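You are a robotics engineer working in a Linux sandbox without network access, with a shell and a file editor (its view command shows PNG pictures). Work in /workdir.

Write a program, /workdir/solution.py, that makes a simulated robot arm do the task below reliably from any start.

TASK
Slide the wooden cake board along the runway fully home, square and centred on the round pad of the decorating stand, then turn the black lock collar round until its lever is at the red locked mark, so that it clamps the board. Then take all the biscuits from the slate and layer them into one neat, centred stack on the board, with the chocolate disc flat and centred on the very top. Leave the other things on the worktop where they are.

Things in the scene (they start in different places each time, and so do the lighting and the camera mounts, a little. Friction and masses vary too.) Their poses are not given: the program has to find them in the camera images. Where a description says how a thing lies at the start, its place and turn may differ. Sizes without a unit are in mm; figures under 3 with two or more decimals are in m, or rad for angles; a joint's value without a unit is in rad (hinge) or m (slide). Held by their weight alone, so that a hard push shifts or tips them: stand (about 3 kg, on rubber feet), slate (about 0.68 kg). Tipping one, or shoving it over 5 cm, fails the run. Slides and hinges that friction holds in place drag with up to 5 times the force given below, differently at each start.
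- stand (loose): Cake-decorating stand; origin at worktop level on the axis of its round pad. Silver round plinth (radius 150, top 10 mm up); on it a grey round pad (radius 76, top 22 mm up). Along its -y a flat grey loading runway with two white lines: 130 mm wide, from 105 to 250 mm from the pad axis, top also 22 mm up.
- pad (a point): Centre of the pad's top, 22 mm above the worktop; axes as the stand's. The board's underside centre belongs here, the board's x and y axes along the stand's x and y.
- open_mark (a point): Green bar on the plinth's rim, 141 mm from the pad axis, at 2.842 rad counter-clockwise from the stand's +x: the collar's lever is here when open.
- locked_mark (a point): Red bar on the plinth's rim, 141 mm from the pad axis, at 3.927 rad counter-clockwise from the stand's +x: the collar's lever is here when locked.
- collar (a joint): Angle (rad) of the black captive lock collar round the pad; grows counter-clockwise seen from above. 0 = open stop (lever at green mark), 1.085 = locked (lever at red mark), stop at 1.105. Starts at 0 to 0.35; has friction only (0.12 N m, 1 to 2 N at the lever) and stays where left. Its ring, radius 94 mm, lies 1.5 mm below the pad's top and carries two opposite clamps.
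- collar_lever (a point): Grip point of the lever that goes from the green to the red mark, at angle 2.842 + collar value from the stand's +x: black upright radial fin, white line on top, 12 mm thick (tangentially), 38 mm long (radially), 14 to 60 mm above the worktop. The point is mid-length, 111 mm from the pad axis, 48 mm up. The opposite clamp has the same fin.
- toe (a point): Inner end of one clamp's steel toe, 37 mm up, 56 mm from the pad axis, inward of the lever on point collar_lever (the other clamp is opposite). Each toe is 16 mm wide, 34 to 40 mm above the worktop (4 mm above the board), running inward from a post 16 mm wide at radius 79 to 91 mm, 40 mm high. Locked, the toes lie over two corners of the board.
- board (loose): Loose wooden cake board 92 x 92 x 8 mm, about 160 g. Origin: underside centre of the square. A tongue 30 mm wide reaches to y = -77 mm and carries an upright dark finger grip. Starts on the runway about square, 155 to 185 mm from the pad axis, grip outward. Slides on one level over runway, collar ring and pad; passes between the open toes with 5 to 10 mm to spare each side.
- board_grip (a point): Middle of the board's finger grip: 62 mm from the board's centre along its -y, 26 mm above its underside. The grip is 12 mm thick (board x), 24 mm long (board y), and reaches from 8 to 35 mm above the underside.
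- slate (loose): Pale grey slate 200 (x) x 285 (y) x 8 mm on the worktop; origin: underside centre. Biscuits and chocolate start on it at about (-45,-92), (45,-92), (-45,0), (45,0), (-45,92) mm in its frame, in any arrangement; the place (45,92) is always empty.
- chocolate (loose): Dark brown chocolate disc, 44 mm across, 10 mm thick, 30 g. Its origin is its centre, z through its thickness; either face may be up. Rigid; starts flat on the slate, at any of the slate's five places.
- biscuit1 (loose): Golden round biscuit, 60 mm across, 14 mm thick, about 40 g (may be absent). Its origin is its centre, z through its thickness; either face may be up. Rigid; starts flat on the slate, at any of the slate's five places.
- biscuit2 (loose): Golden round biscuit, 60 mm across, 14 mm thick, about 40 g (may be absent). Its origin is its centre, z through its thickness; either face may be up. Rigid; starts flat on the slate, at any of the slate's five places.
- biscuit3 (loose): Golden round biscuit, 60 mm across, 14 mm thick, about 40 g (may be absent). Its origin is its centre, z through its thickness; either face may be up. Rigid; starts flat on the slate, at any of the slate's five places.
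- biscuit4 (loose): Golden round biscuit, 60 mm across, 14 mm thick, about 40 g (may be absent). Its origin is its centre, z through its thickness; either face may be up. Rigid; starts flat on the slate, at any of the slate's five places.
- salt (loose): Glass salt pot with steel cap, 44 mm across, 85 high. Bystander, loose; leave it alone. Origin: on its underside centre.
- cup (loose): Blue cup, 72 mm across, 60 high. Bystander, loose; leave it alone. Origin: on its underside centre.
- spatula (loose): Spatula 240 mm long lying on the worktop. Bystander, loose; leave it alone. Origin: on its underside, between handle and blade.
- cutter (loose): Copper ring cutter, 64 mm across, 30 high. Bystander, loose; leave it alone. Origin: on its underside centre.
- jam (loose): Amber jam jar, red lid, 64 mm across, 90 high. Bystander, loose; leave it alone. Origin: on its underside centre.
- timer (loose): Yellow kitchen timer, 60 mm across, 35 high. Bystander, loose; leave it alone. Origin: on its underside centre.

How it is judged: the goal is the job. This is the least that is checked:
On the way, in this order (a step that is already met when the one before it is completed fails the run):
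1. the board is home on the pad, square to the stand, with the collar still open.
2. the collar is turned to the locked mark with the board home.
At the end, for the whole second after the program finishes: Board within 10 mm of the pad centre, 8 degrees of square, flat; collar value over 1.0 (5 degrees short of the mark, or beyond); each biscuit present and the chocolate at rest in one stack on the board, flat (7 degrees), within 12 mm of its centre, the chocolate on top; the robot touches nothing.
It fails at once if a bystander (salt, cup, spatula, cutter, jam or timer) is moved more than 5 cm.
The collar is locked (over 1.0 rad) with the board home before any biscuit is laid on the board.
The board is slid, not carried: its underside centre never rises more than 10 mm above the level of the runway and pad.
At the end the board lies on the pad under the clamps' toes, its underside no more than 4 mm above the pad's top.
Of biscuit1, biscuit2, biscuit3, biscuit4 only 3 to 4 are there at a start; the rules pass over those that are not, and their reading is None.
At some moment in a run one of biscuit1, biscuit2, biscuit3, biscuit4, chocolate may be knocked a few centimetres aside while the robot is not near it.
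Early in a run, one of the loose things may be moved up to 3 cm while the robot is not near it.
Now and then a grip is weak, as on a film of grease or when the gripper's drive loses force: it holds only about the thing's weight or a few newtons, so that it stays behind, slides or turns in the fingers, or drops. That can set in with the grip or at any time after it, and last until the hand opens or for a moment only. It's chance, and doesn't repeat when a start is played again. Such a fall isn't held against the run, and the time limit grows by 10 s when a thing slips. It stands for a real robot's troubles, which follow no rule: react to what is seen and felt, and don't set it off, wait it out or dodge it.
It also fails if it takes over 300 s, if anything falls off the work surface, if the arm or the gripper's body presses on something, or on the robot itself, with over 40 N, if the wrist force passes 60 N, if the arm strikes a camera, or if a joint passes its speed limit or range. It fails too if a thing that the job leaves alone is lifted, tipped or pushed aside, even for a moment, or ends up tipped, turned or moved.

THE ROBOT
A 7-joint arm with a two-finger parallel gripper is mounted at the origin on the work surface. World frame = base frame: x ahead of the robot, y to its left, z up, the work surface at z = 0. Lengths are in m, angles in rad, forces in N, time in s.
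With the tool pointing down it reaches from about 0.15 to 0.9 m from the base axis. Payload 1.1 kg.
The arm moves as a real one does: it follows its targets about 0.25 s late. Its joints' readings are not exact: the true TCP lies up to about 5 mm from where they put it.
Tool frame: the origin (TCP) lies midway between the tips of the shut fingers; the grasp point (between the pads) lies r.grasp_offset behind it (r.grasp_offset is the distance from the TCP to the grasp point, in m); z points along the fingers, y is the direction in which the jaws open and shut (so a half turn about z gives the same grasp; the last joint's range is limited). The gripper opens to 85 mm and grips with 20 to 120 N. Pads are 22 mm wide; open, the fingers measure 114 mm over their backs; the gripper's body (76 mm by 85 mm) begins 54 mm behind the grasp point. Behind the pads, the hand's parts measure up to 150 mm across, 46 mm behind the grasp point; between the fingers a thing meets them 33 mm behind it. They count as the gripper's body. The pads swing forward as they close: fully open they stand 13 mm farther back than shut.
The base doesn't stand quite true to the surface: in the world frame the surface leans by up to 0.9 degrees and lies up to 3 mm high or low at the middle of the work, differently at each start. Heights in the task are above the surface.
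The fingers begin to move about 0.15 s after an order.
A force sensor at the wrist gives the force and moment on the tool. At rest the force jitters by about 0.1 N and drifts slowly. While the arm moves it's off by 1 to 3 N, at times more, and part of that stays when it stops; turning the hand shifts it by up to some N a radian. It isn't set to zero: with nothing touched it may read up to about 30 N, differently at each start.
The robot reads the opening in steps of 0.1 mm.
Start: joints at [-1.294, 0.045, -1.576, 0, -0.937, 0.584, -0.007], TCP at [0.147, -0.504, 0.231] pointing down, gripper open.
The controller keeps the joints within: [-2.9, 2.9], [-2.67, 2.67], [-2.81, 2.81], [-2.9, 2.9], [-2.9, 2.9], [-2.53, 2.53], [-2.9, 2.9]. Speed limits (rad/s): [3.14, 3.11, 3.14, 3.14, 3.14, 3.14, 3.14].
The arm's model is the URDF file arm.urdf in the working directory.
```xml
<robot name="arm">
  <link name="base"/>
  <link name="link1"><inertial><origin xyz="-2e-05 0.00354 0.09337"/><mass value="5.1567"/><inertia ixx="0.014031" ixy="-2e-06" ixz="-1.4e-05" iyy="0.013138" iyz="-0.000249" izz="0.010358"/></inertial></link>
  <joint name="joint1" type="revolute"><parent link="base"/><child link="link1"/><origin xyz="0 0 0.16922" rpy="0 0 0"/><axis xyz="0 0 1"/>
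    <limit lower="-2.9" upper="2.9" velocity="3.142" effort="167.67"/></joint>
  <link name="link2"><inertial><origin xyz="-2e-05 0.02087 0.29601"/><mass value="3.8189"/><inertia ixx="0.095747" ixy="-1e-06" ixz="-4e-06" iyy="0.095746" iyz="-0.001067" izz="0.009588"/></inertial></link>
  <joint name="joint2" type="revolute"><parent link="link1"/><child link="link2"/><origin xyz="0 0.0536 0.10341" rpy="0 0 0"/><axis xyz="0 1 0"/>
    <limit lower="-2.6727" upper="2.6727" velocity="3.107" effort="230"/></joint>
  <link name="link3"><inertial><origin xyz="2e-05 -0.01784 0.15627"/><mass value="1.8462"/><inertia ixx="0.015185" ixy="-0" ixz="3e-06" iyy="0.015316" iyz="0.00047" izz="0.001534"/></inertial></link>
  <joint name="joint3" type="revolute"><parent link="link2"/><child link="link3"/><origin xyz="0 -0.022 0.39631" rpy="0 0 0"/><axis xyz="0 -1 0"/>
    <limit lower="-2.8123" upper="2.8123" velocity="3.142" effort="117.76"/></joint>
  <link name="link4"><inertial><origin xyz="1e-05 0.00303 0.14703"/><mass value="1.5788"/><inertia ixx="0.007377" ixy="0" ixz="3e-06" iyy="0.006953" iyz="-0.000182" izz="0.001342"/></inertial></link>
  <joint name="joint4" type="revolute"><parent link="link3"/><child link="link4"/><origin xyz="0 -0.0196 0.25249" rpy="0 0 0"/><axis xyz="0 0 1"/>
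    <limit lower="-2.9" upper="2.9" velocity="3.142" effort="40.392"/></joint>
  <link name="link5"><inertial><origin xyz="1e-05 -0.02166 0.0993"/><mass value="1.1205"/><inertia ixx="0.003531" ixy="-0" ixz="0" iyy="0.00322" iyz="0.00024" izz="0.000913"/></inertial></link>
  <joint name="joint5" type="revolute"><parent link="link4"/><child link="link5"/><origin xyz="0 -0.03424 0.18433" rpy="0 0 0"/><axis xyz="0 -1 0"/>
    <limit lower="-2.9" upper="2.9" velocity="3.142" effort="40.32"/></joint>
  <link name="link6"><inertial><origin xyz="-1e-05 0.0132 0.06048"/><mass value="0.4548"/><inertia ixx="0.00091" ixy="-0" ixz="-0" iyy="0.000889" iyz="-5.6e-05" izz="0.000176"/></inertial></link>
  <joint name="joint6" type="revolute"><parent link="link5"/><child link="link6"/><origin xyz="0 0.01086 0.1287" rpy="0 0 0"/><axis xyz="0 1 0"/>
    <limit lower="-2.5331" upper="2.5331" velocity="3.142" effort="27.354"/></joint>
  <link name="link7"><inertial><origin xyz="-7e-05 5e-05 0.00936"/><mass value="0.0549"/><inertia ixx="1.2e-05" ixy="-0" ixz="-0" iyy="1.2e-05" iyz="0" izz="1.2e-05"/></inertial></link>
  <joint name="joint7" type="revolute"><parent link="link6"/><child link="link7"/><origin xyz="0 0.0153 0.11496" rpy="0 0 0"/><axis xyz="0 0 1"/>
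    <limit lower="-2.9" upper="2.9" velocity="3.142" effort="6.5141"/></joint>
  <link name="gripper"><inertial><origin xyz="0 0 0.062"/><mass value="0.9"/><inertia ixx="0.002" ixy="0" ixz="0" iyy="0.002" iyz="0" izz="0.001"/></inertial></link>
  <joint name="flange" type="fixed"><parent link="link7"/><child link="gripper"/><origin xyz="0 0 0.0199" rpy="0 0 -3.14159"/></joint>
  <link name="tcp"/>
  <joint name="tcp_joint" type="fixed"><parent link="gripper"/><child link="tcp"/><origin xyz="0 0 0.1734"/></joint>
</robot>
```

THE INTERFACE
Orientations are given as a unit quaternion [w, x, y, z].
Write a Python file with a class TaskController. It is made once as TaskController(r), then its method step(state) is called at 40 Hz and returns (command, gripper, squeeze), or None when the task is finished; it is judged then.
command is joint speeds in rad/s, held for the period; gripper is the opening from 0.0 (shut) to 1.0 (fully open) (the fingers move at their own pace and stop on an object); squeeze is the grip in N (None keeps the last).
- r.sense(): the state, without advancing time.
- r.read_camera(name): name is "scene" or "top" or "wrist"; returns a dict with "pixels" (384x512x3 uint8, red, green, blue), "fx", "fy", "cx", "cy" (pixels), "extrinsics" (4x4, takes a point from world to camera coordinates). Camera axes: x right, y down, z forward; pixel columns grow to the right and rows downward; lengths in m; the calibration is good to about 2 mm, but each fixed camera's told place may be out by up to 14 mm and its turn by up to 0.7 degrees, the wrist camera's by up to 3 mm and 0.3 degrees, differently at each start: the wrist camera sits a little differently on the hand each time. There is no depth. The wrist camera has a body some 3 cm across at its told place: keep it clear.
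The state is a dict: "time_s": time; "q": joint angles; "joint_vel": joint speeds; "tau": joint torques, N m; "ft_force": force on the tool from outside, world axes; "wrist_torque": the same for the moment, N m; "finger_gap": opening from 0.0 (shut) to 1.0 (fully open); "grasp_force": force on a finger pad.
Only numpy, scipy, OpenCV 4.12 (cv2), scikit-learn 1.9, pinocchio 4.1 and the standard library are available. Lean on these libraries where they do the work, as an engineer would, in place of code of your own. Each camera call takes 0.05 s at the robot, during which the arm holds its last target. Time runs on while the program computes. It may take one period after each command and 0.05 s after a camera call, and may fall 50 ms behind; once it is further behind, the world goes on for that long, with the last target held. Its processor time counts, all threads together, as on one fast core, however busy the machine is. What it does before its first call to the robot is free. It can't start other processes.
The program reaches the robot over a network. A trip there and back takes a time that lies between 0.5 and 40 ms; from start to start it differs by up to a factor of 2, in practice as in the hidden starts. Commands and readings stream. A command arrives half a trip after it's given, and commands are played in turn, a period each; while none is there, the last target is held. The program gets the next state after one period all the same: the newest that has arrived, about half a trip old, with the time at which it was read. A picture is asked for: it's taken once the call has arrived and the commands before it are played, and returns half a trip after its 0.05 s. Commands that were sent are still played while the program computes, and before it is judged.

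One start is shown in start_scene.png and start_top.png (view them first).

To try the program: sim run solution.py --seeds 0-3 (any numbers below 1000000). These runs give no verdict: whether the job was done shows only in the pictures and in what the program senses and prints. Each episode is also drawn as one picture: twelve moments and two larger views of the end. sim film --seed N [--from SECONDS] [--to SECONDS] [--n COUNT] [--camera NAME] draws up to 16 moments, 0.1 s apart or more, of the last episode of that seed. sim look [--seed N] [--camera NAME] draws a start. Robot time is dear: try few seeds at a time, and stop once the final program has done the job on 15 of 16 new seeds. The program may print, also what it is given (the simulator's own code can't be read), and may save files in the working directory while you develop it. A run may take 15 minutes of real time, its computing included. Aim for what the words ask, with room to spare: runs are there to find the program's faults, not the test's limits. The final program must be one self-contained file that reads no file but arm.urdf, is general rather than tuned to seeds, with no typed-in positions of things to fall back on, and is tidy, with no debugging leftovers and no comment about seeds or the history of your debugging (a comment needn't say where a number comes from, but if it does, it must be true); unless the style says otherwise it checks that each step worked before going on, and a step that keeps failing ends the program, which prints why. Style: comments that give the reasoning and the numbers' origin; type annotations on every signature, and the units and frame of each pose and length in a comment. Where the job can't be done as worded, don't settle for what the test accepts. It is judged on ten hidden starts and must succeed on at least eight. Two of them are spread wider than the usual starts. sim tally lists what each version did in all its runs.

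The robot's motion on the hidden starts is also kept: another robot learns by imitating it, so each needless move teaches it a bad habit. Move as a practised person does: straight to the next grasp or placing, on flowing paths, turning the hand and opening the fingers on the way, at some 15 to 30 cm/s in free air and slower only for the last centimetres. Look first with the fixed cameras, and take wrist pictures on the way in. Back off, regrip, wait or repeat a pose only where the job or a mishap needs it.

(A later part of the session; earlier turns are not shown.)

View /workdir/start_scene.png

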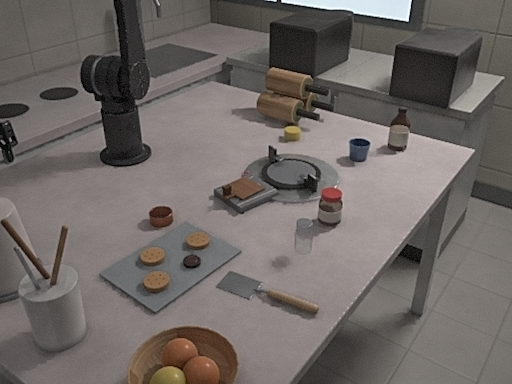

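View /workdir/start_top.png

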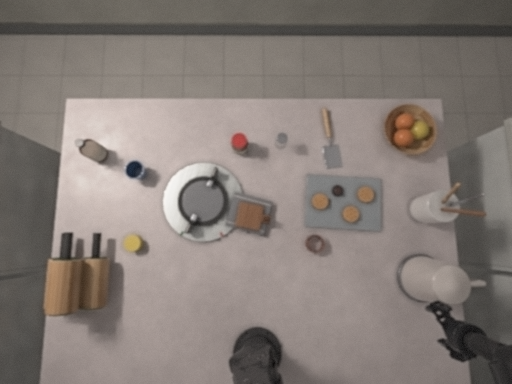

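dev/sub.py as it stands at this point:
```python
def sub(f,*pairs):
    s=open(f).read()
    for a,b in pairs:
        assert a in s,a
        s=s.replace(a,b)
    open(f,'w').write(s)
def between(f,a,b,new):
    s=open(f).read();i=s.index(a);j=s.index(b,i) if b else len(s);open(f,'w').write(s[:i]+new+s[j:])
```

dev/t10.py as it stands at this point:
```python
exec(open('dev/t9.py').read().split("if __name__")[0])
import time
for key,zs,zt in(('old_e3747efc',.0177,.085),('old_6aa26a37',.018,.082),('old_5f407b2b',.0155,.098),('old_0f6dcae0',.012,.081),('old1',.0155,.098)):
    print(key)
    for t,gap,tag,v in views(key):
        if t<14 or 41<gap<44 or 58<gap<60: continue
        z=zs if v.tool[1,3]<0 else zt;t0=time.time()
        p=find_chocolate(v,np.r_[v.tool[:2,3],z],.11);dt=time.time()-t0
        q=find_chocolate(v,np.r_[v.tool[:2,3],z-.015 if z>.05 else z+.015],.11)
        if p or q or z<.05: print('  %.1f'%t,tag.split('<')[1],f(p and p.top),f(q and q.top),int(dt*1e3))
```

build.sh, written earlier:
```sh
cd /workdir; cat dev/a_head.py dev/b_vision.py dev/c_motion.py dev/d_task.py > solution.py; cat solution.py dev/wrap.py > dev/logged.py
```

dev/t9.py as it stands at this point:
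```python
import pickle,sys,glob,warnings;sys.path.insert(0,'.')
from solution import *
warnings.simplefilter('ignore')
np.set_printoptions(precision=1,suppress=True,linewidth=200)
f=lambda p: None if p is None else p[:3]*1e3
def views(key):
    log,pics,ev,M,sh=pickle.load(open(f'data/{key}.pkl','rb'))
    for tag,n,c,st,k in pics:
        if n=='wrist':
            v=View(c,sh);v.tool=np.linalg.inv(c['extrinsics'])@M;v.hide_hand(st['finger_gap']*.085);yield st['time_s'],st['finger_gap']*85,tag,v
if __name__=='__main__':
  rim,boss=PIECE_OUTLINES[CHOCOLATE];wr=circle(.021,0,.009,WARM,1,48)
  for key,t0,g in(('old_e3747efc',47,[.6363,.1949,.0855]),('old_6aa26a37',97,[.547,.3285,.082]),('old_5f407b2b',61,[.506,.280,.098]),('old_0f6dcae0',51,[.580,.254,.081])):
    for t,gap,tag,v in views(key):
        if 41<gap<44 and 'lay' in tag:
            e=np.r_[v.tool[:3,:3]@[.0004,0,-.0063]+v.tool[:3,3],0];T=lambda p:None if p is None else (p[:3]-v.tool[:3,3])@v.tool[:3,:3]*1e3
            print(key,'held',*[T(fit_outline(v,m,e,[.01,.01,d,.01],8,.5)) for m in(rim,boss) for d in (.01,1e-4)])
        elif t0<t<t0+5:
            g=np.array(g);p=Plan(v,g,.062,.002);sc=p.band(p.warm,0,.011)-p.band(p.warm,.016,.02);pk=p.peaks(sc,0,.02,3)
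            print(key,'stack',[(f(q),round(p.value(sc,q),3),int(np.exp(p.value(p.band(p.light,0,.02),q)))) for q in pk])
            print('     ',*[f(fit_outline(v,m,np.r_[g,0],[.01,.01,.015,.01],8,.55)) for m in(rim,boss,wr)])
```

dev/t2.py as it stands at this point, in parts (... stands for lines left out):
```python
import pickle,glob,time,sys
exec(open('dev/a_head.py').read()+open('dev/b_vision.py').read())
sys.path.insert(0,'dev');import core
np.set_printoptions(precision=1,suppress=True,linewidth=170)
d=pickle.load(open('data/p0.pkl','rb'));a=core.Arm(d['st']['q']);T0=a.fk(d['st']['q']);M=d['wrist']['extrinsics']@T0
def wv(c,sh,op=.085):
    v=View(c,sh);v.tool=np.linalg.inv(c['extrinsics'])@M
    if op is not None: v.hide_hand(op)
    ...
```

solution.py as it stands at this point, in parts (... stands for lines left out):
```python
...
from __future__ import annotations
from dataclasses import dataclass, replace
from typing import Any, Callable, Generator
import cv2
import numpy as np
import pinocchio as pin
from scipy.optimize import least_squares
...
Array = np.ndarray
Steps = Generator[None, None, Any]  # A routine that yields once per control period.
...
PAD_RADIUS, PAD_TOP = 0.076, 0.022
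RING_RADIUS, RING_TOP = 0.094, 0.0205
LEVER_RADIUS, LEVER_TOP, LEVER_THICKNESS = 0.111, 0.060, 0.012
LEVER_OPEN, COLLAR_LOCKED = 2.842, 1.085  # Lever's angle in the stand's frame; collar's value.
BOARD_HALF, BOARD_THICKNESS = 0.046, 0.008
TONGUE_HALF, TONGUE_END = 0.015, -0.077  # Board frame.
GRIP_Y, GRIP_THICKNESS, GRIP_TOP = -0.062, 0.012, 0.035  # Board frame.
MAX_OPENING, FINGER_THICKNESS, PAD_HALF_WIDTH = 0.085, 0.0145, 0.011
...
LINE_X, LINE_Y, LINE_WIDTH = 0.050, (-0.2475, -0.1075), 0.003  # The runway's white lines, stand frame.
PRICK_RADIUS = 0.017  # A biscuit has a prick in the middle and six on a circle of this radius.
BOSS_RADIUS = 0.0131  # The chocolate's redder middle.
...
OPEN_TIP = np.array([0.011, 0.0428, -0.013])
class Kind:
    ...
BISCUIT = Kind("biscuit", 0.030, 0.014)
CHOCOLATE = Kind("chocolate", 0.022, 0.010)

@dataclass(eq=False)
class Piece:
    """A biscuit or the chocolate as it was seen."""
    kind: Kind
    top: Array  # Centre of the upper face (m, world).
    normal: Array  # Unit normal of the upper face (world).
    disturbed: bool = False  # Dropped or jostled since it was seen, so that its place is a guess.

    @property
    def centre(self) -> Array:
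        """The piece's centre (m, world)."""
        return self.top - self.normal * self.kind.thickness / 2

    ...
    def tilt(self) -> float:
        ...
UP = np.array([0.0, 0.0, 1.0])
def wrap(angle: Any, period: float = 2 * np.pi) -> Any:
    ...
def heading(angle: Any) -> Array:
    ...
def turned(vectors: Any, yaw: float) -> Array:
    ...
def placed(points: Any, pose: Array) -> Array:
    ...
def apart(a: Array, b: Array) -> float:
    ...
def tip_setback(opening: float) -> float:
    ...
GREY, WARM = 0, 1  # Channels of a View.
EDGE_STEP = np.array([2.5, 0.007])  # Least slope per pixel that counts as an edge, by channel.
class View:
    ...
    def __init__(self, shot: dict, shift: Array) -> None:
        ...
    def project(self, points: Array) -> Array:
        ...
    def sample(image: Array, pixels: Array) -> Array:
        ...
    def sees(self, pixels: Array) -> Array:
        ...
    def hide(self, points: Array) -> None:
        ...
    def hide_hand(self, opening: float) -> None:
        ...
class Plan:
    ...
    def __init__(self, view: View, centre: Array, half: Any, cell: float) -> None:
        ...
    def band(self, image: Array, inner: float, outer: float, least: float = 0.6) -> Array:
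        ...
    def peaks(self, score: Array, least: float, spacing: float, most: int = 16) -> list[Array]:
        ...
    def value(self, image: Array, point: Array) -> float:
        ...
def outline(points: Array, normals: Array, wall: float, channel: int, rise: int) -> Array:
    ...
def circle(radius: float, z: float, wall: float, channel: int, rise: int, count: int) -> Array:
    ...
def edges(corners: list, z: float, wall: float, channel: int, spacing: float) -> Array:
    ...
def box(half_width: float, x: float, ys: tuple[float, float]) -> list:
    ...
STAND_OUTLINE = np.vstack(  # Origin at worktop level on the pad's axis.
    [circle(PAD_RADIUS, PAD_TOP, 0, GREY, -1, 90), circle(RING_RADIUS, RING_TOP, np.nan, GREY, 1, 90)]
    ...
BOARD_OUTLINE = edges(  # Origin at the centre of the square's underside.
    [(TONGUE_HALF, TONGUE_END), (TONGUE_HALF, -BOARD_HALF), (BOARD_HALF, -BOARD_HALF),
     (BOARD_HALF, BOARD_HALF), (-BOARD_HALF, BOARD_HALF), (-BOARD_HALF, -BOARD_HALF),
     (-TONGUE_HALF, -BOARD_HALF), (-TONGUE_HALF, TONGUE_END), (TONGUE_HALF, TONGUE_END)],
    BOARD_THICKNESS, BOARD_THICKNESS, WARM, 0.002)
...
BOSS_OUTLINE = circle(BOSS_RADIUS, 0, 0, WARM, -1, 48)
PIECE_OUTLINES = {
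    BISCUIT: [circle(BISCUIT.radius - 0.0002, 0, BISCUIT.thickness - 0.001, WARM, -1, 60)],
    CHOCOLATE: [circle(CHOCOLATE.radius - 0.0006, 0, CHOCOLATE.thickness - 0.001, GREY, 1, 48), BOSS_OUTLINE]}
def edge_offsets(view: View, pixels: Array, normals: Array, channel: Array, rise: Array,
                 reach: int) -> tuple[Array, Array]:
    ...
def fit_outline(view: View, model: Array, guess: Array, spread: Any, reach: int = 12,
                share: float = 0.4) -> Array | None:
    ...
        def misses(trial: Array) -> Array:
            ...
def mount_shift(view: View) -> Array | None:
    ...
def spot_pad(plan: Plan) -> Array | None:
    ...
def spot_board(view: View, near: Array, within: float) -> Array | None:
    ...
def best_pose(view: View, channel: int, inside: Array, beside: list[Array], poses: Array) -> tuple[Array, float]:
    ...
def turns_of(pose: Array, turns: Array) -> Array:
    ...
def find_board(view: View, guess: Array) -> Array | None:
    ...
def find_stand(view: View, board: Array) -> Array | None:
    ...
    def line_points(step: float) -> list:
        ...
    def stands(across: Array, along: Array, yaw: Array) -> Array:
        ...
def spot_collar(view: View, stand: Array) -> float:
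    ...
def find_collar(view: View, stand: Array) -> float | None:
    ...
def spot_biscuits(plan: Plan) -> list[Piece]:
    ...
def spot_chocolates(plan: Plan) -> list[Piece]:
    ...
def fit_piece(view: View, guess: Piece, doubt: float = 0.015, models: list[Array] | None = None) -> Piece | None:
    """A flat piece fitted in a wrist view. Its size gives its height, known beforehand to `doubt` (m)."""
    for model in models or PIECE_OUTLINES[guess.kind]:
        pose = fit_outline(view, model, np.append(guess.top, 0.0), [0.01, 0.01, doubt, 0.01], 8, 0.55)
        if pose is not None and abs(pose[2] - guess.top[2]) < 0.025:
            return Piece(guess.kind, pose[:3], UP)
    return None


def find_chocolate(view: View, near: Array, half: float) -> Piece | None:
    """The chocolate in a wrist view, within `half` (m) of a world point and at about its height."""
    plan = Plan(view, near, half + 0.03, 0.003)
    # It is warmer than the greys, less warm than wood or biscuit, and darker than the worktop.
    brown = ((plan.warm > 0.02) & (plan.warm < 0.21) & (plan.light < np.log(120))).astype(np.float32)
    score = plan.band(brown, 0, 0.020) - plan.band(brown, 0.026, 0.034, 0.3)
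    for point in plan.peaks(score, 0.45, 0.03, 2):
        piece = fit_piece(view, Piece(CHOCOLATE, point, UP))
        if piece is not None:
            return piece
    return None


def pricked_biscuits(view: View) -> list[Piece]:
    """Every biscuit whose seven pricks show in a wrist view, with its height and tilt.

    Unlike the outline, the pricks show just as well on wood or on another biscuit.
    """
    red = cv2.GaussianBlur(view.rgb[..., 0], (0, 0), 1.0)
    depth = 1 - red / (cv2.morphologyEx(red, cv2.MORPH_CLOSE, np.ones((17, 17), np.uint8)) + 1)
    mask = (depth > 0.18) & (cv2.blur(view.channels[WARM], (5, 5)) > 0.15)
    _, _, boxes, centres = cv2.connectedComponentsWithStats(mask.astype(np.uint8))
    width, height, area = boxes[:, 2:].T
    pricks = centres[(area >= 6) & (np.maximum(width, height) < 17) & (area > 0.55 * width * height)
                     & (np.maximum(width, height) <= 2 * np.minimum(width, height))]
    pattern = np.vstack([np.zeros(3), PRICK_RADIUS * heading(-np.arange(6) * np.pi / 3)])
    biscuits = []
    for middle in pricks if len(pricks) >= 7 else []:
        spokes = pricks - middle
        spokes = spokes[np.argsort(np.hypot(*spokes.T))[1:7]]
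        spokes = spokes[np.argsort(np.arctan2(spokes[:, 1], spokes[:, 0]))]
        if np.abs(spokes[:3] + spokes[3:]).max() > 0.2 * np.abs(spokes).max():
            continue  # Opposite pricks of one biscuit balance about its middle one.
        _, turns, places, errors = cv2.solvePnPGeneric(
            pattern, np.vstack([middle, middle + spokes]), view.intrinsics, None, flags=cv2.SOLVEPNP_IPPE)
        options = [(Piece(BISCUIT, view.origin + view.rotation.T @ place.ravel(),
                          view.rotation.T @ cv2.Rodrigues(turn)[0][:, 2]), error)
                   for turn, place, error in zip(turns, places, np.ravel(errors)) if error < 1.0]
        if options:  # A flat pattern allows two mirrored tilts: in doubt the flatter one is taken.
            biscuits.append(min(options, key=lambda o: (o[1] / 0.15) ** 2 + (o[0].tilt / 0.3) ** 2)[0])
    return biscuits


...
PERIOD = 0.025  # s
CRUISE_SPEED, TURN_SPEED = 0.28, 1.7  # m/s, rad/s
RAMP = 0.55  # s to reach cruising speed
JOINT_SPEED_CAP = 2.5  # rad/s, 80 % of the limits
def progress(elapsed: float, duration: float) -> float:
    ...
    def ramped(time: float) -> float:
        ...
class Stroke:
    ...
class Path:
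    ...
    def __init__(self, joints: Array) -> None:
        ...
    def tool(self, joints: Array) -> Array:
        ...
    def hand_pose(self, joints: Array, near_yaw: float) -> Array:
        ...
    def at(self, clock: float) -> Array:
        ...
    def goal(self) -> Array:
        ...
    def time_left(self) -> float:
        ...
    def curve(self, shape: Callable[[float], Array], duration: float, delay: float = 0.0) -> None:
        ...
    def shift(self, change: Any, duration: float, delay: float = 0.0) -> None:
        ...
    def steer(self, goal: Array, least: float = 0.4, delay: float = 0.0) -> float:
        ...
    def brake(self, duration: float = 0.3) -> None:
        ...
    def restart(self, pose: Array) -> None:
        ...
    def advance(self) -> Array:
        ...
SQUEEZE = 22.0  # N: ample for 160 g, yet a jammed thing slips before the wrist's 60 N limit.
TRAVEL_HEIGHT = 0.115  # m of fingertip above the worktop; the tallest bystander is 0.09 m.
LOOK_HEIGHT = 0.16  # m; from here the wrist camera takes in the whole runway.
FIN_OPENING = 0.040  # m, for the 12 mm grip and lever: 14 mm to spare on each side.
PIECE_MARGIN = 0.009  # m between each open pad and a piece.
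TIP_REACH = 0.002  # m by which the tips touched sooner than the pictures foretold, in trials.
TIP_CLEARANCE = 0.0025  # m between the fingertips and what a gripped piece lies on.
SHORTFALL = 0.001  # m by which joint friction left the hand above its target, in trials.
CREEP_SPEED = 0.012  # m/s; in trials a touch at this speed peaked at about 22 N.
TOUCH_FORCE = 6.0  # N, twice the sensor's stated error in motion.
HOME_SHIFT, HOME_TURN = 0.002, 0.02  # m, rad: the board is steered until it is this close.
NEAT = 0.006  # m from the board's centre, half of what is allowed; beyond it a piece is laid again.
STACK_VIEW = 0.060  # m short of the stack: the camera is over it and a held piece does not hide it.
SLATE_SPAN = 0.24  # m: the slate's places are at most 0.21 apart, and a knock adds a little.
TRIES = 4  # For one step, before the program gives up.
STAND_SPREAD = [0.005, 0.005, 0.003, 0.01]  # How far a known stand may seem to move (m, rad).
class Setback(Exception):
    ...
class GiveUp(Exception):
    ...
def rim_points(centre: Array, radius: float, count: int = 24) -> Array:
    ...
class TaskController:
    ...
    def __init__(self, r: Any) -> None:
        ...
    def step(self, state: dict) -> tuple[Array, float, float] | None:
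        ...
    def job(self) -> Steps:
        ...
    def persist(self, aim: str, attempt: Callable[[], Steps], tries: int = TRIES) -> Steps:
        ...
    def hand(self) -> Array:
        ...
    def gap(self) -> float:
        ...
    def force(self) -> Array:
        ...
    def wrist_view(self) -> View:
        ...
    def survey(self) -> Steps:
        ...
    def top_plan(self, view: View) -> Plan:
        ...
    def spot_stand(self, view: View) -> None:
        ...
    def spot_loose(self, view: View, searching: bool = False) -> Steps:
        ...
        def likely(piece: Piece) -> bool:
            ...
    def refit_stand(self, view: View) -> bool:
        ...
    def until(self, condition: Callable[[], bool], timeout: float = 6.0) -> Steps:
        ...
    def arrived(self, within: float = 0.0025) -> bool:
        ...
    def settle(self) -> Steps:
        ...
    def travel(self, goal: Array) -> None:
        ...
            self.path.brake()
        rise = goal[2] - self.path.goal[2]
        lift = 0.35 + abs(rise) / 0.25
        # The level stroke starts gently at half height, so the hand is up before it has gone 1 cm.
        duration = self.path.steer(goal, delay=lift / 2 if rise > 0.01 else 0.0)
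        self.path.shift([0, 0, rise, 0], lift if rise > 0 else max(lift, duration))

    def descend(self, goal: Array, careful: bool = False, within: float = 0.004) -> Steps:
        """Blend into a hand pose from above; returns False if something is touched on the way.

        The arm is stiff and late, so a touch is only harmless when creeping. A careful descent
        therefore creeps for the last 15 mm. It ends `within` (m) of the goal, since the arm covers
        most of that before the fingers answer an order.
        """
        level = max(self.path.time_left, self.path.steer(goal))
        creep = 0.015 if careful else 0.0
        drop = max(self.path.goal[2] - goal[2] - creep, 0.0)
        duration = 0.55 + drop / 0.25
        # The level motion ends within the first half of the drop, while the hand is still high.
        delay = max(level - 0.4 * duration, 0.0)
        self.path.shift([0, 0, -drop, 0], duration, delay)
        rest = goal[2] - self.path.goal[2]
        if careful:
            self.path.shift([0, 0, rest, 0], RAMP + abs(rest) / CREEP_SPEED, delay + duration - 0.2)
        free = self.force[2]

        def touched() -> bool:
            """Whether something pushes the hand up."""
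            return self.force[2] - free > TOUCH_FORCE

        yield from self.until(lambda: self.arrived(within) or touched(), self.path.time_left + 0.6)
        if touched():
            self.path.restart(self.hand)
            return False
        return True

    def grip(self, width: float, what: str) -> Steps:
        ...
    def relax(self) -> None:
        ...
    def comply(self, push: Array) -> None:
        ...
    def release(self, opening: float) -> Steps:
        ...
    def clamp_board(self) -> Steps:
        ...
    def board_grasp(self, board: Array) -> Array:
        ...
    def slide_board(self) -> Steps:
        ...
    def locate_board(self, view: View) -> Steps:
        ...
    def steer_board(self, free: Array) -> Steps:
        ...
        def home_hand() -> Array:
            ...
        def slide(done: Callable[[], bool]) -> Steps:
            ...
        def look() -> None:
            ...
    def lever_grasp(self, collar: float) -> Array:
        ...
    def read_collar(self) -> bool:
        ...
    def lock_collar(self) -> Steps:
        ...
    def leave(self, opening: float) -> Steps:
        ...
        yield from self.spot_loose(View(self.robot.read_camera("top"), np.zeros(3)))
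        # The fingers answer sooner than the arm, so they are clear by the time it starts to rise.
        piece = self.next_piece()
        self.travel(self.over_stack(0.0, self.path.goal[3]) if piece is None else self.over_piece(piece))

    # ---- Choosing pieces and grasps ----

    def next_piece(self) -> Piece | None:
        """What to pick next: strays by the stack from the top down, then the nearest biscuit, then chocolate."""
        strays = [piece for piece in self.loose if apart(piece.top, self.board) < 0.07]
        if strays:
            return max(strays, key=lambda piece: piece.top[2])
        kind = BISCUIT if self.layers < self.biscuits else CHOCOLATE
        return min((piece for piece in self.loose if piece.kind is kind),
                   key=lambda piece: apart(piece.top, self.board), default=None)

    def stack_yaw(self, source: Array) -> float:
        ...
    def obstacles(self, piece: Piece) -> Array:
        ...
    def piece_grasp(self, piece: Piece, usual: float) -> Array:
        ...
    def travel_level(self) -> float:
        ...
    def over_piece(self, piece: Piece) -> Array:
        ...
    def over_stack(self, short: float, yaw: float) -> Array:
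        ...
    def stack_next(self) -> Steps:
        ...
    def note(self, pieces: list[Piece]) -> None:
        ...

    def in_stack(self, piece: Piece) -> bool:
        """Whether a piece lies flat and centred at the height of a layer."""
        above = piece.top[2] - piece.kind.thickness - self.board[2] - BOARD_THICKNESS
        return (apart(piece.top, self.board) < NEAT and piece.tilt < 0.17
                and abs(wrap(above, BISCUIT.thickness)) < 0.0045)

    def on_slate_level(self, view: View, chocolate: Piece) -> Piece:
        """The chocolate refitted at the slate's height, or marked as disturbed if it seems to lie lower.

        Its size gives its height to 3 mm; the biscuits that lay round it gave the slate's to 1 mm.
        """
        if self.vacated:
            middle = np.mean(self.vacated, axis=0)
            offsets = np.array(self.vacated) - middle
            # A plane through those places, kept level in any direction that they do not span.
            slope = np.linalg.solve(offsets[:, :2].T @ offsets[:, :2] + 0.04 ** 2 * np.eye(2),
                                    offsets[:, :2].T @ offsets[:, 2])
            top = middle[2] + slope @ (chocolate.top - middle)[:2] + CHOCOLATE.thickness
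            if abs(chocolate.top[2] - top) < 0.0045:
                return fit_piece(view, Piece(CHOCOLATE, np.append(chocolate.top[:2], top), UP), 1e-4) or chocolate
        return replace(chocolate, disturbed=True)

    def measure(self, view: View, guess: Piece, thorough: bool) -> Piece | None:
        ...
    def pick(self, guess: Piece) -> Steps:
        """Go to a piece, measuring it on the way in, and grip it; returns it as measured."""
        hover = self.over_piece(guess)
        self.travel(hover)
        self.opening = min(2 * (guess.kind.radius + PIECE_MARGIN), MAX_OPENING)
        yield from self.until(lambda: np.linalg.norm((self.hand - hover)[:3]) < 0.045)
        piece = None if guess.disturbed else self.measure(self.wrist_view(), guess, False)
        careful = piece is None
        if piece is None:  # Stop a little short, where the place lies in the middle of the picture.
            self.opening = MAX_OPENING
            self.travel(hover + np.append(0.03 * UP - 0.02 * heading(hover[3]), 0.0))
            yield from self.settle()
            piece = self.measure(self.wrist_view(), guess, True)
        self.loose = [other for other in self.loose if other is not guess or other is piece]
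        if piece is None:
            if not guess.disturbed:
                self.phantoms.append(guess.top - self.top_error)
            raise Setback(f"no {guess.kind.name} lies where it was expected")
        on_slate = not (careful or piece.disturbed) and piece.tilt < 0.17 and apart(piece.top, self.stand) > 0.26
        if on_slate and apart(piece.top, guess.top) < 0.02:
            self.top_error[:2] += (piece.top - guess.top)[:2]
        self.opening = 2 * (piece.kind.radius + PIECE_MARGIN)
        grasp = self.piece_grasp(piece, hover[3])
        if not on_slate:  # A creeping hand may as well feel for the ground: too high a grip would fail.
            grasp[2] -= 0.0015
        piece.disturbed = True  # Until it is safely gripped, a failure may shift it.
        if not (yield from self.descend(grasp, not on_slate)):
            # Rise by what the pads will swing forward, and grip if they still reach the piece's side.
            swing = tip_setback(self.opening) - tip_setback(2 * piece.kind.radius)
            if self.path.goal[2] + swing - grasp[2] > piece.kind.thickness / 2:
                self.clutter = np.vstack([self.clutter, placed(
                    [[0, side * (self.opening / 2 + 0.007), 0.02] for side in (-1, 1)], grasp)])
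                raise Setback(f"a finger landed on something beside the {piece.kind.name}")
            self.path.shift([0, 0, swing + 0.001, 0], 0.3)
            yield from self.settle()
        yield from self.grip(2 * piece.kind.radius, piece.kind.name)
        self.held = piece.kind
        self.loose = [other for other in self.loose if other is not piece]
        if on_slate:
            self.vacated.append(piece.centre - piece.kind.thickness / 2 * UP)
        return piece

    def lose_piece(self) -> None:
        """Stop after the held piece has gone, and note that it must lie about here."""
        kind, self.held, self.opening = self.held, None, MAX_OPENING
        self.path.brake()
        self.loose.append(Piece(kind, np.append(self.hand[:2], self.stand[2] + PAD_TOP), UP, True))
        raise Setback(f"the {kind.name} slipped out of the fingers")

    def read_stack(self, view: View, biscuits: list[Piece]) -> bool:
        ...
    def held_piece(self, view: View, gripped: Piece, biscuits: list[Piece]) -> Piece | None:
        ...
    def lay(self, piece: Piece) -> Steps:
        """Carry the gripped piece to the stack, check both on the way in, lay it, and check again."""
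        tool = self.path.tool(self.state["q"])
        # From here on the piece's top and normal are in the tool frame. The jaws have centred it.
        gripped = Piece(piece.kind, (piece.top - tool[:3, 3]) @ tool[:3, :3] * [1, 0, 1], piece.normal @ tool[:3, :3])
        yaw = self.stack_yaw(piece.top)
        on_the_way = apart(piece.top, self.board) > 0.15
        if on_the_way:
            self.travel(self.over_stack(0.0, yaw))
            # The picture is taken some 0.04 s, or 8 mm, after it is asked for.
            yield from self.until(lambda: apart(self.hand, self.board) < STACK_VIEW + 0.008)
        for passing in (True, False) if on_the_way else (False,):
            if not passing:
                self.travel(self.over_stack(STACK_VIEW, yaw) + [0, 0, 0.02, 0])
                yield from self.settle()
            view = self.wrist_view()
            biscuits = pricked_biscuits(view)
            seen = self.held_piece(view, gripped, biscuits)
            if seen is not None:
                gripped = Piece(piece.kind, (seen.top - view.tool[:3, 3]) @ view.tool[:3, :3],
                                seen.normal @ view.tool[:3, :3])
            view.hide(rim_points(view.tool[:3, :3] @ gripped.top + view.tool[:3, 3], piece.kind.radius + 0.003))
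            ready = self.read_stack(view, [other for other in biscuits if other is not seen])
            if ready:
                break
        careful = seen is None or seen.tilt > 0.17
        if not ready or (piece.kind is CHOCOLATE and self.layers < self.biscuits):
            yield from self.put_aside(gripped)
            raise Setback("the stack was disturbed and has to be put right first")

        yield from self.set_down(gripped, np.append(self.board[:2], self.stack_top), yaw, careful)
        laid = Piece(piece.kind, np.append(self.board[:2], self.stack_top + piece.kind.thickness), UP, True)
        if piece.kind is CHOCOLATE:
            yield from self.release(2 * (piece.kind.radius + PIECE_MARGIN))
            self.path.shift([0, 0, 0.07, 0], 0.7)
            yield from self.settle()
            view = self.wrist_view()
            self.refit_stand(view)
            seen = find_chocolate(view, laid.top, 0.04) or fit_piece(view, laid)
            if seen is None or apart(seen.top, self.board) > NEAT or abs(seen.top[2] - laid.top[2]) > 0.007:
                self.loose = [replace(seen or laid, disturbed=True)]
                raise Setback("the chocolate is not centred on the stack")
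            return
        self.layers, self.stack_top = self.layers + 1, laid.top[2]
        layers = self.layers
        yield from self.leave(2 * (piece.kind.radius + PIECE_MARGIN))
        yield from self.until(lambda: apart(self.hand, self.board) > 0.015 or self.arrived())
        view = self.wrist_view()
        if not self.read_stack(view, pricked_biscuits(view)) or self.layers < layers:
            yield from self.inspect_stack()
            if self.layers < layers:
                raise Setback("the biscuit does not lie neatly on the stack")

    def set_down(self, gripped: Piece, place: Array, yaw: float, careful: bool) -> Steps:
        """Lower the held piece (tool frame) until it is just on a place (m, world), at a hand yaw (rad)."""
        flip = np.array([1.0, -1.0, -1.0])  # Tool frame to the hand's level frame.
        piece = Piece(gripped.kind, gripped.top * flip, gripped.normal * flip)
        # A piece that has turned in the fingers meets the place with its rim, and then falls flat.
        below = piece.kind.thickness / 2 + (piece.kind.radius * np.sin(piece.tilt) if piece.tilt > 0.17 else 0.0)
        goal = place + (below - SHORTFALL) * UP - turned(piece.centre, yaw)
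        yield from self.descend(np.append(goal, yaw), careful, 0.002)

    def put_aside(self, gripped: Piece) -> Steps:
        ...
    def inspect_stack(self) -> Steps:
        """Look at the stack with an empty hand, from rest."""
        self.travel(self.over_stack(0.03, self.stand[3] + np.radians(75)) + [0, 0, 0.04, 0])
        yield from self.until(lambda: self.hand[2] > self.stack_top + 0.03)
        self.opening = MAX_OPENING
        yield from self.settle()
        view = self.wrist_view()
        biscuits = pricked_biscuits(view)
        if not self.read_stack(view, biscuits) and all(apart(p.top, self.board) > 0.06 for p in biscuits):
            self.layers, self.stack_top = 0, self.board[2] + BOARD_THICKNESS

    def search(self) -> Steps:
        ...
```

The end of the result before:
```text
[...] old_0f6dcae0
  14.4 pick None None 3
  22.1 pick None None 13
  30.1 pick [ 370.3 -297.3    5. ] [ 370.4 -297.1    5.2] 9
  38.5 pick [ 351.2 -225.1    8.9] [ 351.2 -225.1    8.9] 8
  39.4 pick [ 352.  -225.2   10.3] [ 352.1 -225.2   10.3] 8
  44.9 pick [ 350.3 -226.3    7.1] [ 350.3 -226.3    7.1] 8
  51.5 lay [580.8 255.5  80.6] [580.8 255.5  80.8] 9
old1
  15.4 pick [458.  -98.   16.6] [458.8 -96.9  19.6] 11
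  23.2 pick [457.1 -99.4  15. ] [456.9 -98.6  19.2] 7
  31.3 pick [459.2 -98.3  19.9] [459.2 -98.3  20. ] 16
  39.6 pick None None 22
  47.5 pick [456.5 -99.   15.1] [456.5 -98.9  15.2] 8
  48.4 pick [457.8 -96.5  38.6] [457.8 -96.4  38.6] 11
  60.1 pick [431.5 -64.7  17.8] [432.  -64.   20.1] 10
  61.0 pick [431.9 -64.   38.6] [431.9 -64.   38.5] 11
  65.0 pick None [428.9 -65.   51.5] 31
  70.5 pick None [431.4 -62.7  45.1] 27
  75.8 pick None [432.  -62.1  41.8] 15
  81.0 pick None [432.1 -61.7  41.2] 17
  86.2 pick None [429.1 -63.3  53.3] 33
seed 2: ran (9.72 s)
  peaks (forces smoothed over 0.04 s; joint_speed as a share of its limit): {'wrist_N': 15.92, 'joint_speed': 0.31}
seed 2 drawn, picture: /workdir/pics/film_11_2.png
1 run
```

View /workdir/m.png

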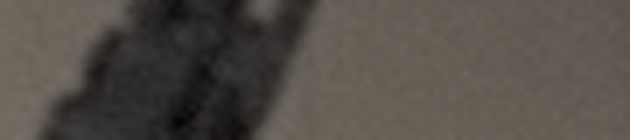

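```bash
cd /workdir; cat > dev/t11.py <<'E'
exec(open('dev/t9.py').read().split("if __name__")[0])
import solution
rim,boss=PIECE_OUTLINES[CHOCOLATE]
out=[]
for t,gap,tag,v in views('old1'):
    if round(t,1) in (48.4,48.3,61.0,65.0):
        near=np.r_[v.tool[:2,3],.0155]
        plan = Plan(v, near, .14, 0.003)
        brown = ((plan.warm > 0.02) & (plan.warm < 0.21) & (plan.light < np.log(120))).astype(np.float32)
        score = plan.band(brown, 0, 0.020) - plan.band(brown, 0.026, 0.034, 0.3)
        p=plan.peaks(score,.3,.03,2)[0]
        print(t,f(p),plan.value(score,p),[f(fit_outline(v,m,np.r_[p,0],[.01,.01,.015,.01],r,.3)) for m in(rim,boss) for r in(5,8)])
        u,w=v.project(p).astype(int);out.append(cv2.resize(v.rgb[w-45:w+45,u-45:u+45,::-1]*1.6,None,fx=6,fy=6,interpolation=cv2.INTER_CUBIC))
cv2.imwrite('m.png',np.hstack(out))
log,pics=pickle.load(open('data/p1_187643.pkl','rb'));sc=View(pics[1][2],np.zeros(3));P=Path(log[0][0]['q'])
for q in ([-.7,.3,-2.2,0,.3,-.6,0],[-.7,.0,-2.5,0,.3,-.7,0],[-.7,.2,-2.5,0,.5,-.6,0],[-.8,.2,-2.4,0,.6,-.4,0]):
    T=P.tool(np.array(q));d=sc.origin-T[:3,3];print(q,T[:3,3]*1e3,sc.project(T[:3,3]),T[:3,2]@d/np.linalg.norm(d),P.data.oMi[5].translation*1e3)
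E
python3 dev/t11.py
```

View /workdir/m.png

```text
48.35 [458.5 -97.2  15.5] 1.0 [array([457.5, -98.3,  17.1]), array([457.8, -96.5,  38.6]), array([458. , -96.4,  24.4]), array([458. , -96.5,  24.1])]
61.0333 [430.  -65.9  15.5] 0.9781022071838379 [array([430.9, -65.5,  16.2]), array([431.9, -64. ,  38.6]), array([431.3, -64.4,  20. ]), array([431.3, -64.5,  19.4])]
65.0167 [431.2 -67.   15.5] 1.0 [array([429. , -65. ,  51.8]), array([428.9, -65.1,  51.1]), array([432.2, -68.9,   5.3]), array([423. , -48.9, 157.5])]
[-0.7, 0.3, -2.2, 0, 0.3, -0.6, 0] [ 607.3 -506.4  216.5] [130.5 233.5] 0.8103074097978628 [ 275.2 -260.9  301.3]
[-0.7, 0.0, -2.5, 0, 0.3, -0.7, 0] [ 517.2 -430.5  265. ] [123.3 181.9] 0.9091035104361178 [ 185.6 -185.4  319. ]
[-0.7, 0.2, -2.5, 0, 0.5, -0.6, 0] [ 520.8 -433.5  181.4] [129.1 217.2] 0.8276615369491822 [ 188.7 -188.   266.1]
[-0.8, 0.2, -2.4, 0, 0.6, -0.4, 0] [ 510.8 -520.3  224.2] [ 90.1 218.1] 0.8171264564286962 [ 195.8 -233.5  286.7]
[ WARN:0@0.614] global loadsave.cpp:1063 imwrite_ Unsupported depth image for selected encoder is fallbacked to CV_8U.
```

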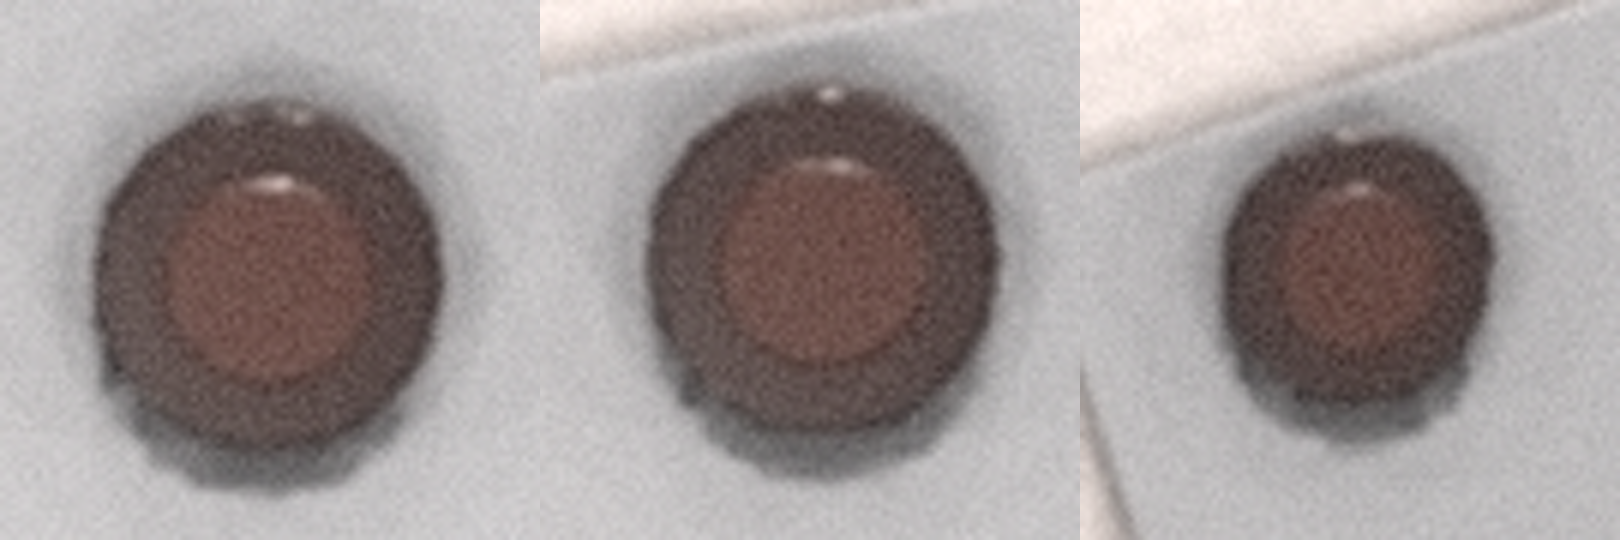

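```bash
cd /workdir; python3 - <<'E'
import sys;sys.path.insert(0,'dev')
from sub import *
V='dev/b_vision.py';T='dev/d_task.py'
sub(V,("""        pose = fit_outline(view, model, np.append(guess.top, 0.0), [0.01, 0.01, doubt, 0.01], 8, 0.55)
""","""        # The search is kept to 4 px, which is short of the edge of the piece's own shadow.
        pose = fit_outline(view, model, np.append(guess.top, 0.0), [0.01, 0.01, doubt, 0.01], 4, 0.55)
"""),("plan = Plan(view, near, half + 0.03, 0.003)","plan = Plan(view, near, half + 0.03, 0.0025)"),
("plan.band(brown, 0, 0.020) - plan.band(brown, 0.026, 0.034, 0.3)","plan.band(brown, 0, 0.022) - plan.band(brown, 0.023, 0.031, 0.3)"),
("plan.peaks(score, 0.45,","plan.peaks(score, 0.4,"),
("return Piece(guess.kind, pose[:3], UP)","return Piece(guess.kind, pose[:3], UP)"),
("view.rotation.T @ cv2.Rodrigues(turn)[0][:, 2]), error)","view.rotation.T @ cv2.Rodrigues(turn)[0][:, 2], exact=True), error)"))
sub('dev/a_head.py',("    disturbed: bool","    exact: bool = False  # Whether its height is good to a millimetre or so.\n    disturbed: bool"))

between(T,'    def descend','        free = self.force[2]','''    def descend(self, goal: Array, creep: float = 0.0, within: float = 0.004) -> Steps:
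        """Blend into a hand pose from above; returns False if something is touched on the way.

        The arm is stiff and late, so a touch is only harmless when creeping: where one may come,
        the last `creep` (m) are crept. The wait ends `within` (m) of the goal, since the arm
        covers most of that before the fingers answer an order.
        """
        level = max(self.path.time_left, self.path.steer(goal))
        drop = max(self.path.goal[2] - goal[2] - creep, 0.0)
        duration = RAMP + drop / 0.25
        # The level motion ends within the first half of the drop, while the hand is still high.
        delay = max(level - 0.4 * duration, 0.0)
        self.path.shift([0, 0, -drop, 0], duration, delay)
        if creep:
            rest = goal[2] - self.path.goal[2]
            self.path.shift([0, 0, rest, 0], RAMP + abs(rest) / CREEP_SPEED, delay + duration - RAMP)
''')
between(T,'    def on_slate_level','    def lose_piece','''    def slate_top(self, point: Array) -> float | None:
        """World z (m) of the slate at a point, from the places where biscuits lay on it, if any yet."""
        if not self.vacated:
            return None
        middle = np.mean(self.vacated, axis=0)
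        offsets = np.array(self.vacated) - middle
        # A plane through those places, kept level in any direction that they do not span.
        slope = np.linalg.solve(offsets[:, :2].T @ offsets[:, :2] + 0.04 ** 2 * np.eye(2),
                                offsets[:, :2].T @ offsets[:, 2])
        return float(middle[2] + slope @ (point - middle)[:2])

    def on_slate(self, piece: Piece) -> bool:
        """Whether a piece lies flat and at the slate's height, to within half the slate's thickness."""
        level = self.slate_top(piece.top)
        return (piece.tilt < FLAT and apart(piece.top, self.slate) < SLATE_SPAN
                and (level is None or abs(piece.top[2] - piece.kind.thickness - level) < 0.0045))

    def look_for_chocolate(self, view: View, near: Array) -> Piece | None:
        """The chocolate about a point (m, world) in a wrist view; on the stand it may lie at any height."""
        rises = np.arange(0.02, 0.1, 0.02) if apart(near, self.stand) < 0.15 else [0.018]
        # Lowest first: a model that is too small finds the rim, one that is too large the shadow.
        found = (find_chocolate(view, np.append(near[:2], self.stand[2] + rise), 0.11) for rise in rises)
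        piece = next(filter(None, found), None)
        if piece is not None and self.vacated and self.on_slate(piece):
            # Its size gives its height to 3 mm or so; the biscuits gave the slate's to 1 mm.
            top = np.append(piece.top[:2], self.slate_top(piece.top) + CHOCOLATE.thickness)
            piece = replace(fit_piece(view, Piece(CHOCOLATE, top, UP), 1e-4) or piece, exact=True)
        return piece

    def measure(self, view: View, guess: Piece, thorough: bool) -> Piece | None:
        """The piece of the guess's kind that lies nearest to it in a wrist view, if any.

        A thorough look reaches farther, and also takes a biscuit whose pricks do not all show.
        """
        found = [piece for piece in pricked_biscuits(view) if not self.in_stack(piece)]
        if guess.kind is CHOCOLATE or any(p.kind is CHOCOLATE and apart(p.top, guess.top) < 0.15 for p in self.loose):
            found += filter(None, [self.look_for_chocolate(view, guess.top)])
        if thorough and guess.kind is BISCUIT:
            for rough in spot_biscuits(Plan(view, guess.top, 0.15, 0.003)):
                if all(apart(rough.top, p.top) > 0.03 for p in found) and apart(rough.top, self.board) > 0.03:
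                    found += filter(None, [fit_piece(view, rough)])
        # Nothing can lie below the worktop or above the finished stack.
        found = [piece for piece in found if -0.005 < piece.top[2] - self.stand[2] < 0.11]
        self.note(found)
        reach = 0.15 if thorough else 0.09
        piece = min((p for p in found if p.kind is guess.kind and apart(p.top, guess.top) < reach),
                    key=lambda p: apart(p.top, guess.top), default=None)
        if piece is None:
            return None
        # If another piece rests on it, that one has to go first.
        return max((p for p in found if apart(p.top, piece.top) < p.kind.radius + piece.kind.radius - 0.003),
                   key=lambda p: p.top[2])

    def pick(self, guess: Piece) -> Steps:
        """Go to a piece, measuring it on the way in, and grip it; returns it as measured."""
        hover = self.over_piece(guess)
        piece = None
        if not guess.disturbed:
            self.travel(hover)
            self.opening = 2 * (guess.kind.radius + PIECE_MARGIN)
            yield from self.until(lambda: np.linalg.norm((self.hand - hover)[:3]) < 0.045)
            piece = self.measure(self.wrist_view(), guess, False)
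        if piece is None:  # Look from higher up and from rest, with the fingers out of the way.
            self.travel(hover + [0, 0, 0.04, 0])
            self.opening = MAX_OPENING
            yield from self.settle()
            piece = self.measure(self.wrist_view(), guess, True)
        self.loose = [other for other in self.loose if other is not guess]
        if piece is None:
            if not guess.disturbed:
                self.phantoms.append(guess.top - self.top_error)
            raise Setback(f"no {guess.kind.name} lies where it was expected")
        if not guess.disturbed and apart(piece.top, guess.top) < 0.02 and self.on_slate(piece):
            self.top_error[:2] += (piece.top - guess.top)[:2]
        piece.disturbed = True  # Until it is safely gripped, a failure may shift it.
        yield from self.reach_for(piece, hover[3])
        yield from self.grip(2 * piece.kind.radius, piece.kind.name)
        self.held = piece.kind
        self.loose.remove(piece)
        if piece.exact and self.on_slate(piece):
            self.vacated.append(piece.top - piece.kind.thickness * UP)
        return piece

    def reach_for(self, piece: Piece, yaw: float) -> Steps:
        """Lower the open fingers round a piece, at a hand yaw near this one (rad)."""
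        self.opening = 2 * (piece.kind.radius + PIECE_MARGIN)
        grasp = self.piece_grasp(piece, yaw)
        creep = 0.0 if piece.exact and self.on_slate(piece) else CREEP
        # With its height in doubt, feel for the ground; but not by the stack, where there may be none.
        deeper = 0.0 if piece.exact or apart(piece.top, self.board) < 0.1 else 0.018
        if (yield from self.descend(grasp - [0, 0, deeper, 0], creep + deeper)):
            return
        # Rise by what the pads will swing forward, and grip if they still reach the piece's side.
        rise = tip_setback(self.opening) - tip_setback(2 * piece.kind.radius) + 0.001
        if self.path.goal[2] + rise - grasp[2] > piece.kind.thickness / 2:
            tips = [[0, side * (self.opening / 2 + FINGER_THICKNESS / 2), 0.02] for side in (-1, 1)]
            self.clutter = np.vstack([self.clutter, placed(tips, grasp)])
            raise Setback(f"a finger landed on something beside the {piece.kind.name}")
        self.path.shift([0, 0, rise, 0], 0.3)
        yield from self.until(lambda: self.arrived(0.001), 0.7)

''')
sub(T,("CREEP_SPEED = 0.012  # m/s; in trials a touch at this speed peaked at about 22 N.","CREEP_SPEED = 0.012  # m/s; in trials a touch at this speed peaked at about 22 N.\nCREEP = 0.014  # m to creep where a touch may come: a finger might land on another biscuit."),
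("NEAT = ","FLAT = 0.17  # rad; a level biscuit seen from straight above can seem to lean by 0.1.\nNEAT = "),
("piece.tilt < 0.17","piece.tilt < FLAT"),("tilt > 0.17","tilt > FLAT"),
("np.append(goal, yaw), careful, 0.002)","np.append(goal, yaw), CREEP if careful else 0.0, 0.002)"),
("""            if ready:
                break
""","""            if ready or self.strays():
                break
"""),
("""    def next_piece(self)""","""    def strays(self) -> list[Piece]:
        \"\"\"The loose pieces that lie on or against the stack.\"\"\"
        return [piece for piece in self.loose if apart(piece.top, self.board) < 0.07]

    def next_piece(self)"""),
("""        strays = [piece for piece in self.loose if apart(piece.top, self.board) < 0.07]
        if strays:
            return max(strays, key""","""        if self.strays():
            return max(self.strays(), key"""),
("""        if not self.read_stack(view, biscuits) and all(apart(p.top, self.board) > 0.06 for p in biscuits):
""","""        ready = self.read_stack(view, biscuits)
        self.note(list(filter(None, [self.look_for_chocolate(view, self.board)])))
        if not ready and not self.strays():  # Nothing covers the stack's place, so it must be bare.
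"""),
("find_chocolate(view, laid.top, 0.04) or fit_piece(view, laid)","find_chocolate(view, laid.top, 0.04)"),
)
E
sh dev/build.sh; python3 dev/t10.py | cut -c1-90 | awk 'NR>13'
cat > dev/under_body.py <<'E'


class TaskController(TaskController):
    def __init__(s,r): super().__init__(r); s.raw=None
    def step(s,st):
        o=super().step(st)
        if o is not None and s.raw is not None: return s.raw,o[1],o[2]
        return o
    def job(s):
        yield from s.survey()
        p=yield from s.pick(s.next_piece())
        s.path.shift([0,0,.25,0],1.3); yield from s.settle()
        d=np.array([-.7,0,-2.5,0,.3,-.7,s.path.joints[6]])-s.path.joints
        for i in range(80):
            s.raw=d/2; yield
        s.raw=np.zeros(7)
        for i in range(15): yield
        c=s.robot.read_camera('scene');v=View(c,np.zeros(3));u,w=v.project(s.path.tool(s.state['q'])[:3,3]).astype(int)
        cv2.imwrite('m.png',cv2.resize(c['pixels'][max(w-45,0):w+45,max(u-45,0):u+45,::-1],None,fx=7,fy=7,interpolation=cv2.INTER_CUBIC))
E
cat solution.py dev/under_body.py > dev/under.py; sim run dev/under.py --seeds 2
```

View /workdir/m.png

```text
old_6aa26a37
  14.9 pick [ 468.9 -276.    12.2] [ 468.9 -275.8   12.4] 13
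  23.2 pick None None 17
  26.2 pick [ 471.2 -273.9   15.2] [ 471.2 -273.9   15.2] 10
  36.4 pick [ 471.6 -273.7   15.5] [ 471.6 -273.7   15.5] 9
  45.2 pick [ 470.6 -272.1   16.5] [ 470.6 -272.1   16.6] 11
  82.1 pick [ 472.1 -272.1   15.8] [ 472.1 -272.1   15.9] 10
  91.0 pick [ 471.1 -271.    16.1] [ 471.1 -271.    16.1] 9
  97.8 lay [546.7 330.4  81.5] [546.7 330.3  81.4] 11
old_5f407b2b
  14.8 pick [458.1 -98.   16.6] [458.  -98.   16.5] 11
  22.7 pick [457.2 -99.3  15.7] [457.3 -98.6  19.3] 10
  25.8 pick [458.4 -99.4  16.8] [458.3 -99.5  17. ] 9
  30.4 pick [ 458.  -100.5   20. ] [ 457.9 -100.5   20.1] 12
  39.9 pick [458.2 -98.6  15. ] [458.2 -98.6  15.1] 10
  48.1 pick None None 23
  55.9 pick [456.4 -98.9  15.1] [456.4 -98.9  15.1] 10
  62.1 lay [506.6 282.   97.9] [506.6 282.   97.6] 11
old_0f6dcae0
  14.4 pick None None 5
  22.1 pick None None 17
  30.1 pick [ 370.3 -297.2    5. ] [ 370.5 -297.     5.3] 12
  38.5 pick [ 351.2 -225.1    8.9] [ 351.2 -225.1    8.9] 12
  39.4 pick [ 352.  -225.2   10.3] [ 352.1 -225.2   10.4] 10
  44.9 pick [ 350.3 -226.3    7.1] [ 350.3 -226.3    7.1] 11
  51.5 lay [580.8 255.4  79.8] [580.8 255.3  79.6] 12
old1
  15.4 pick [458.2 -97.9  17.1] [458.8 -96.9  19.7] 10
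  23.2 pick [457.1 -99.4  15.2] [456.9 -98.5  19.6] 10
  31.3 pick [458.  -98.5  14.5] [458.  -98.5  14.4] 10
  39.6 pick None None 28
  47.5 pick [456.5 -99.   15.1] [456.5 -98.9  15.2] 10
  48.4 pick [457.5 -98.3  17.2] [457.8 -96.5  38.5] 9
  60.1 pick [431.5 -64.7  17.8] [432.  -64.   20.1] 12
  61.0 pick [430.9 -65.5  16.3] [430.9 -65.5  16.2] 11
  65.0 pick [431.5 -66.2  17.5] [429.  -64.9  52.5] 11
  70.5 pick [431.1 -65.3  18.9] [431.1 -65.2  19.5] 12
  75.8 pick [431.  -65.1  17.1] [432.  -62.1  42.2] 10
  81.0 pick [431.  -64.7  18.9] [431.1 -64.4  20.3] 8
  86.2 pick [431.3 -66.   20.4] [429.2 -63.3  52.6] 10
seed 2: ran (9.42 s)
  peaks (forces smoothed over 0.04 s; joint_speed as a share of its limit): {'wrist_N': 15.91, 'joint_speed': 0.31}
seed 2 drawn, picture: /workdir/pics/film_12_2.png
1 run
```

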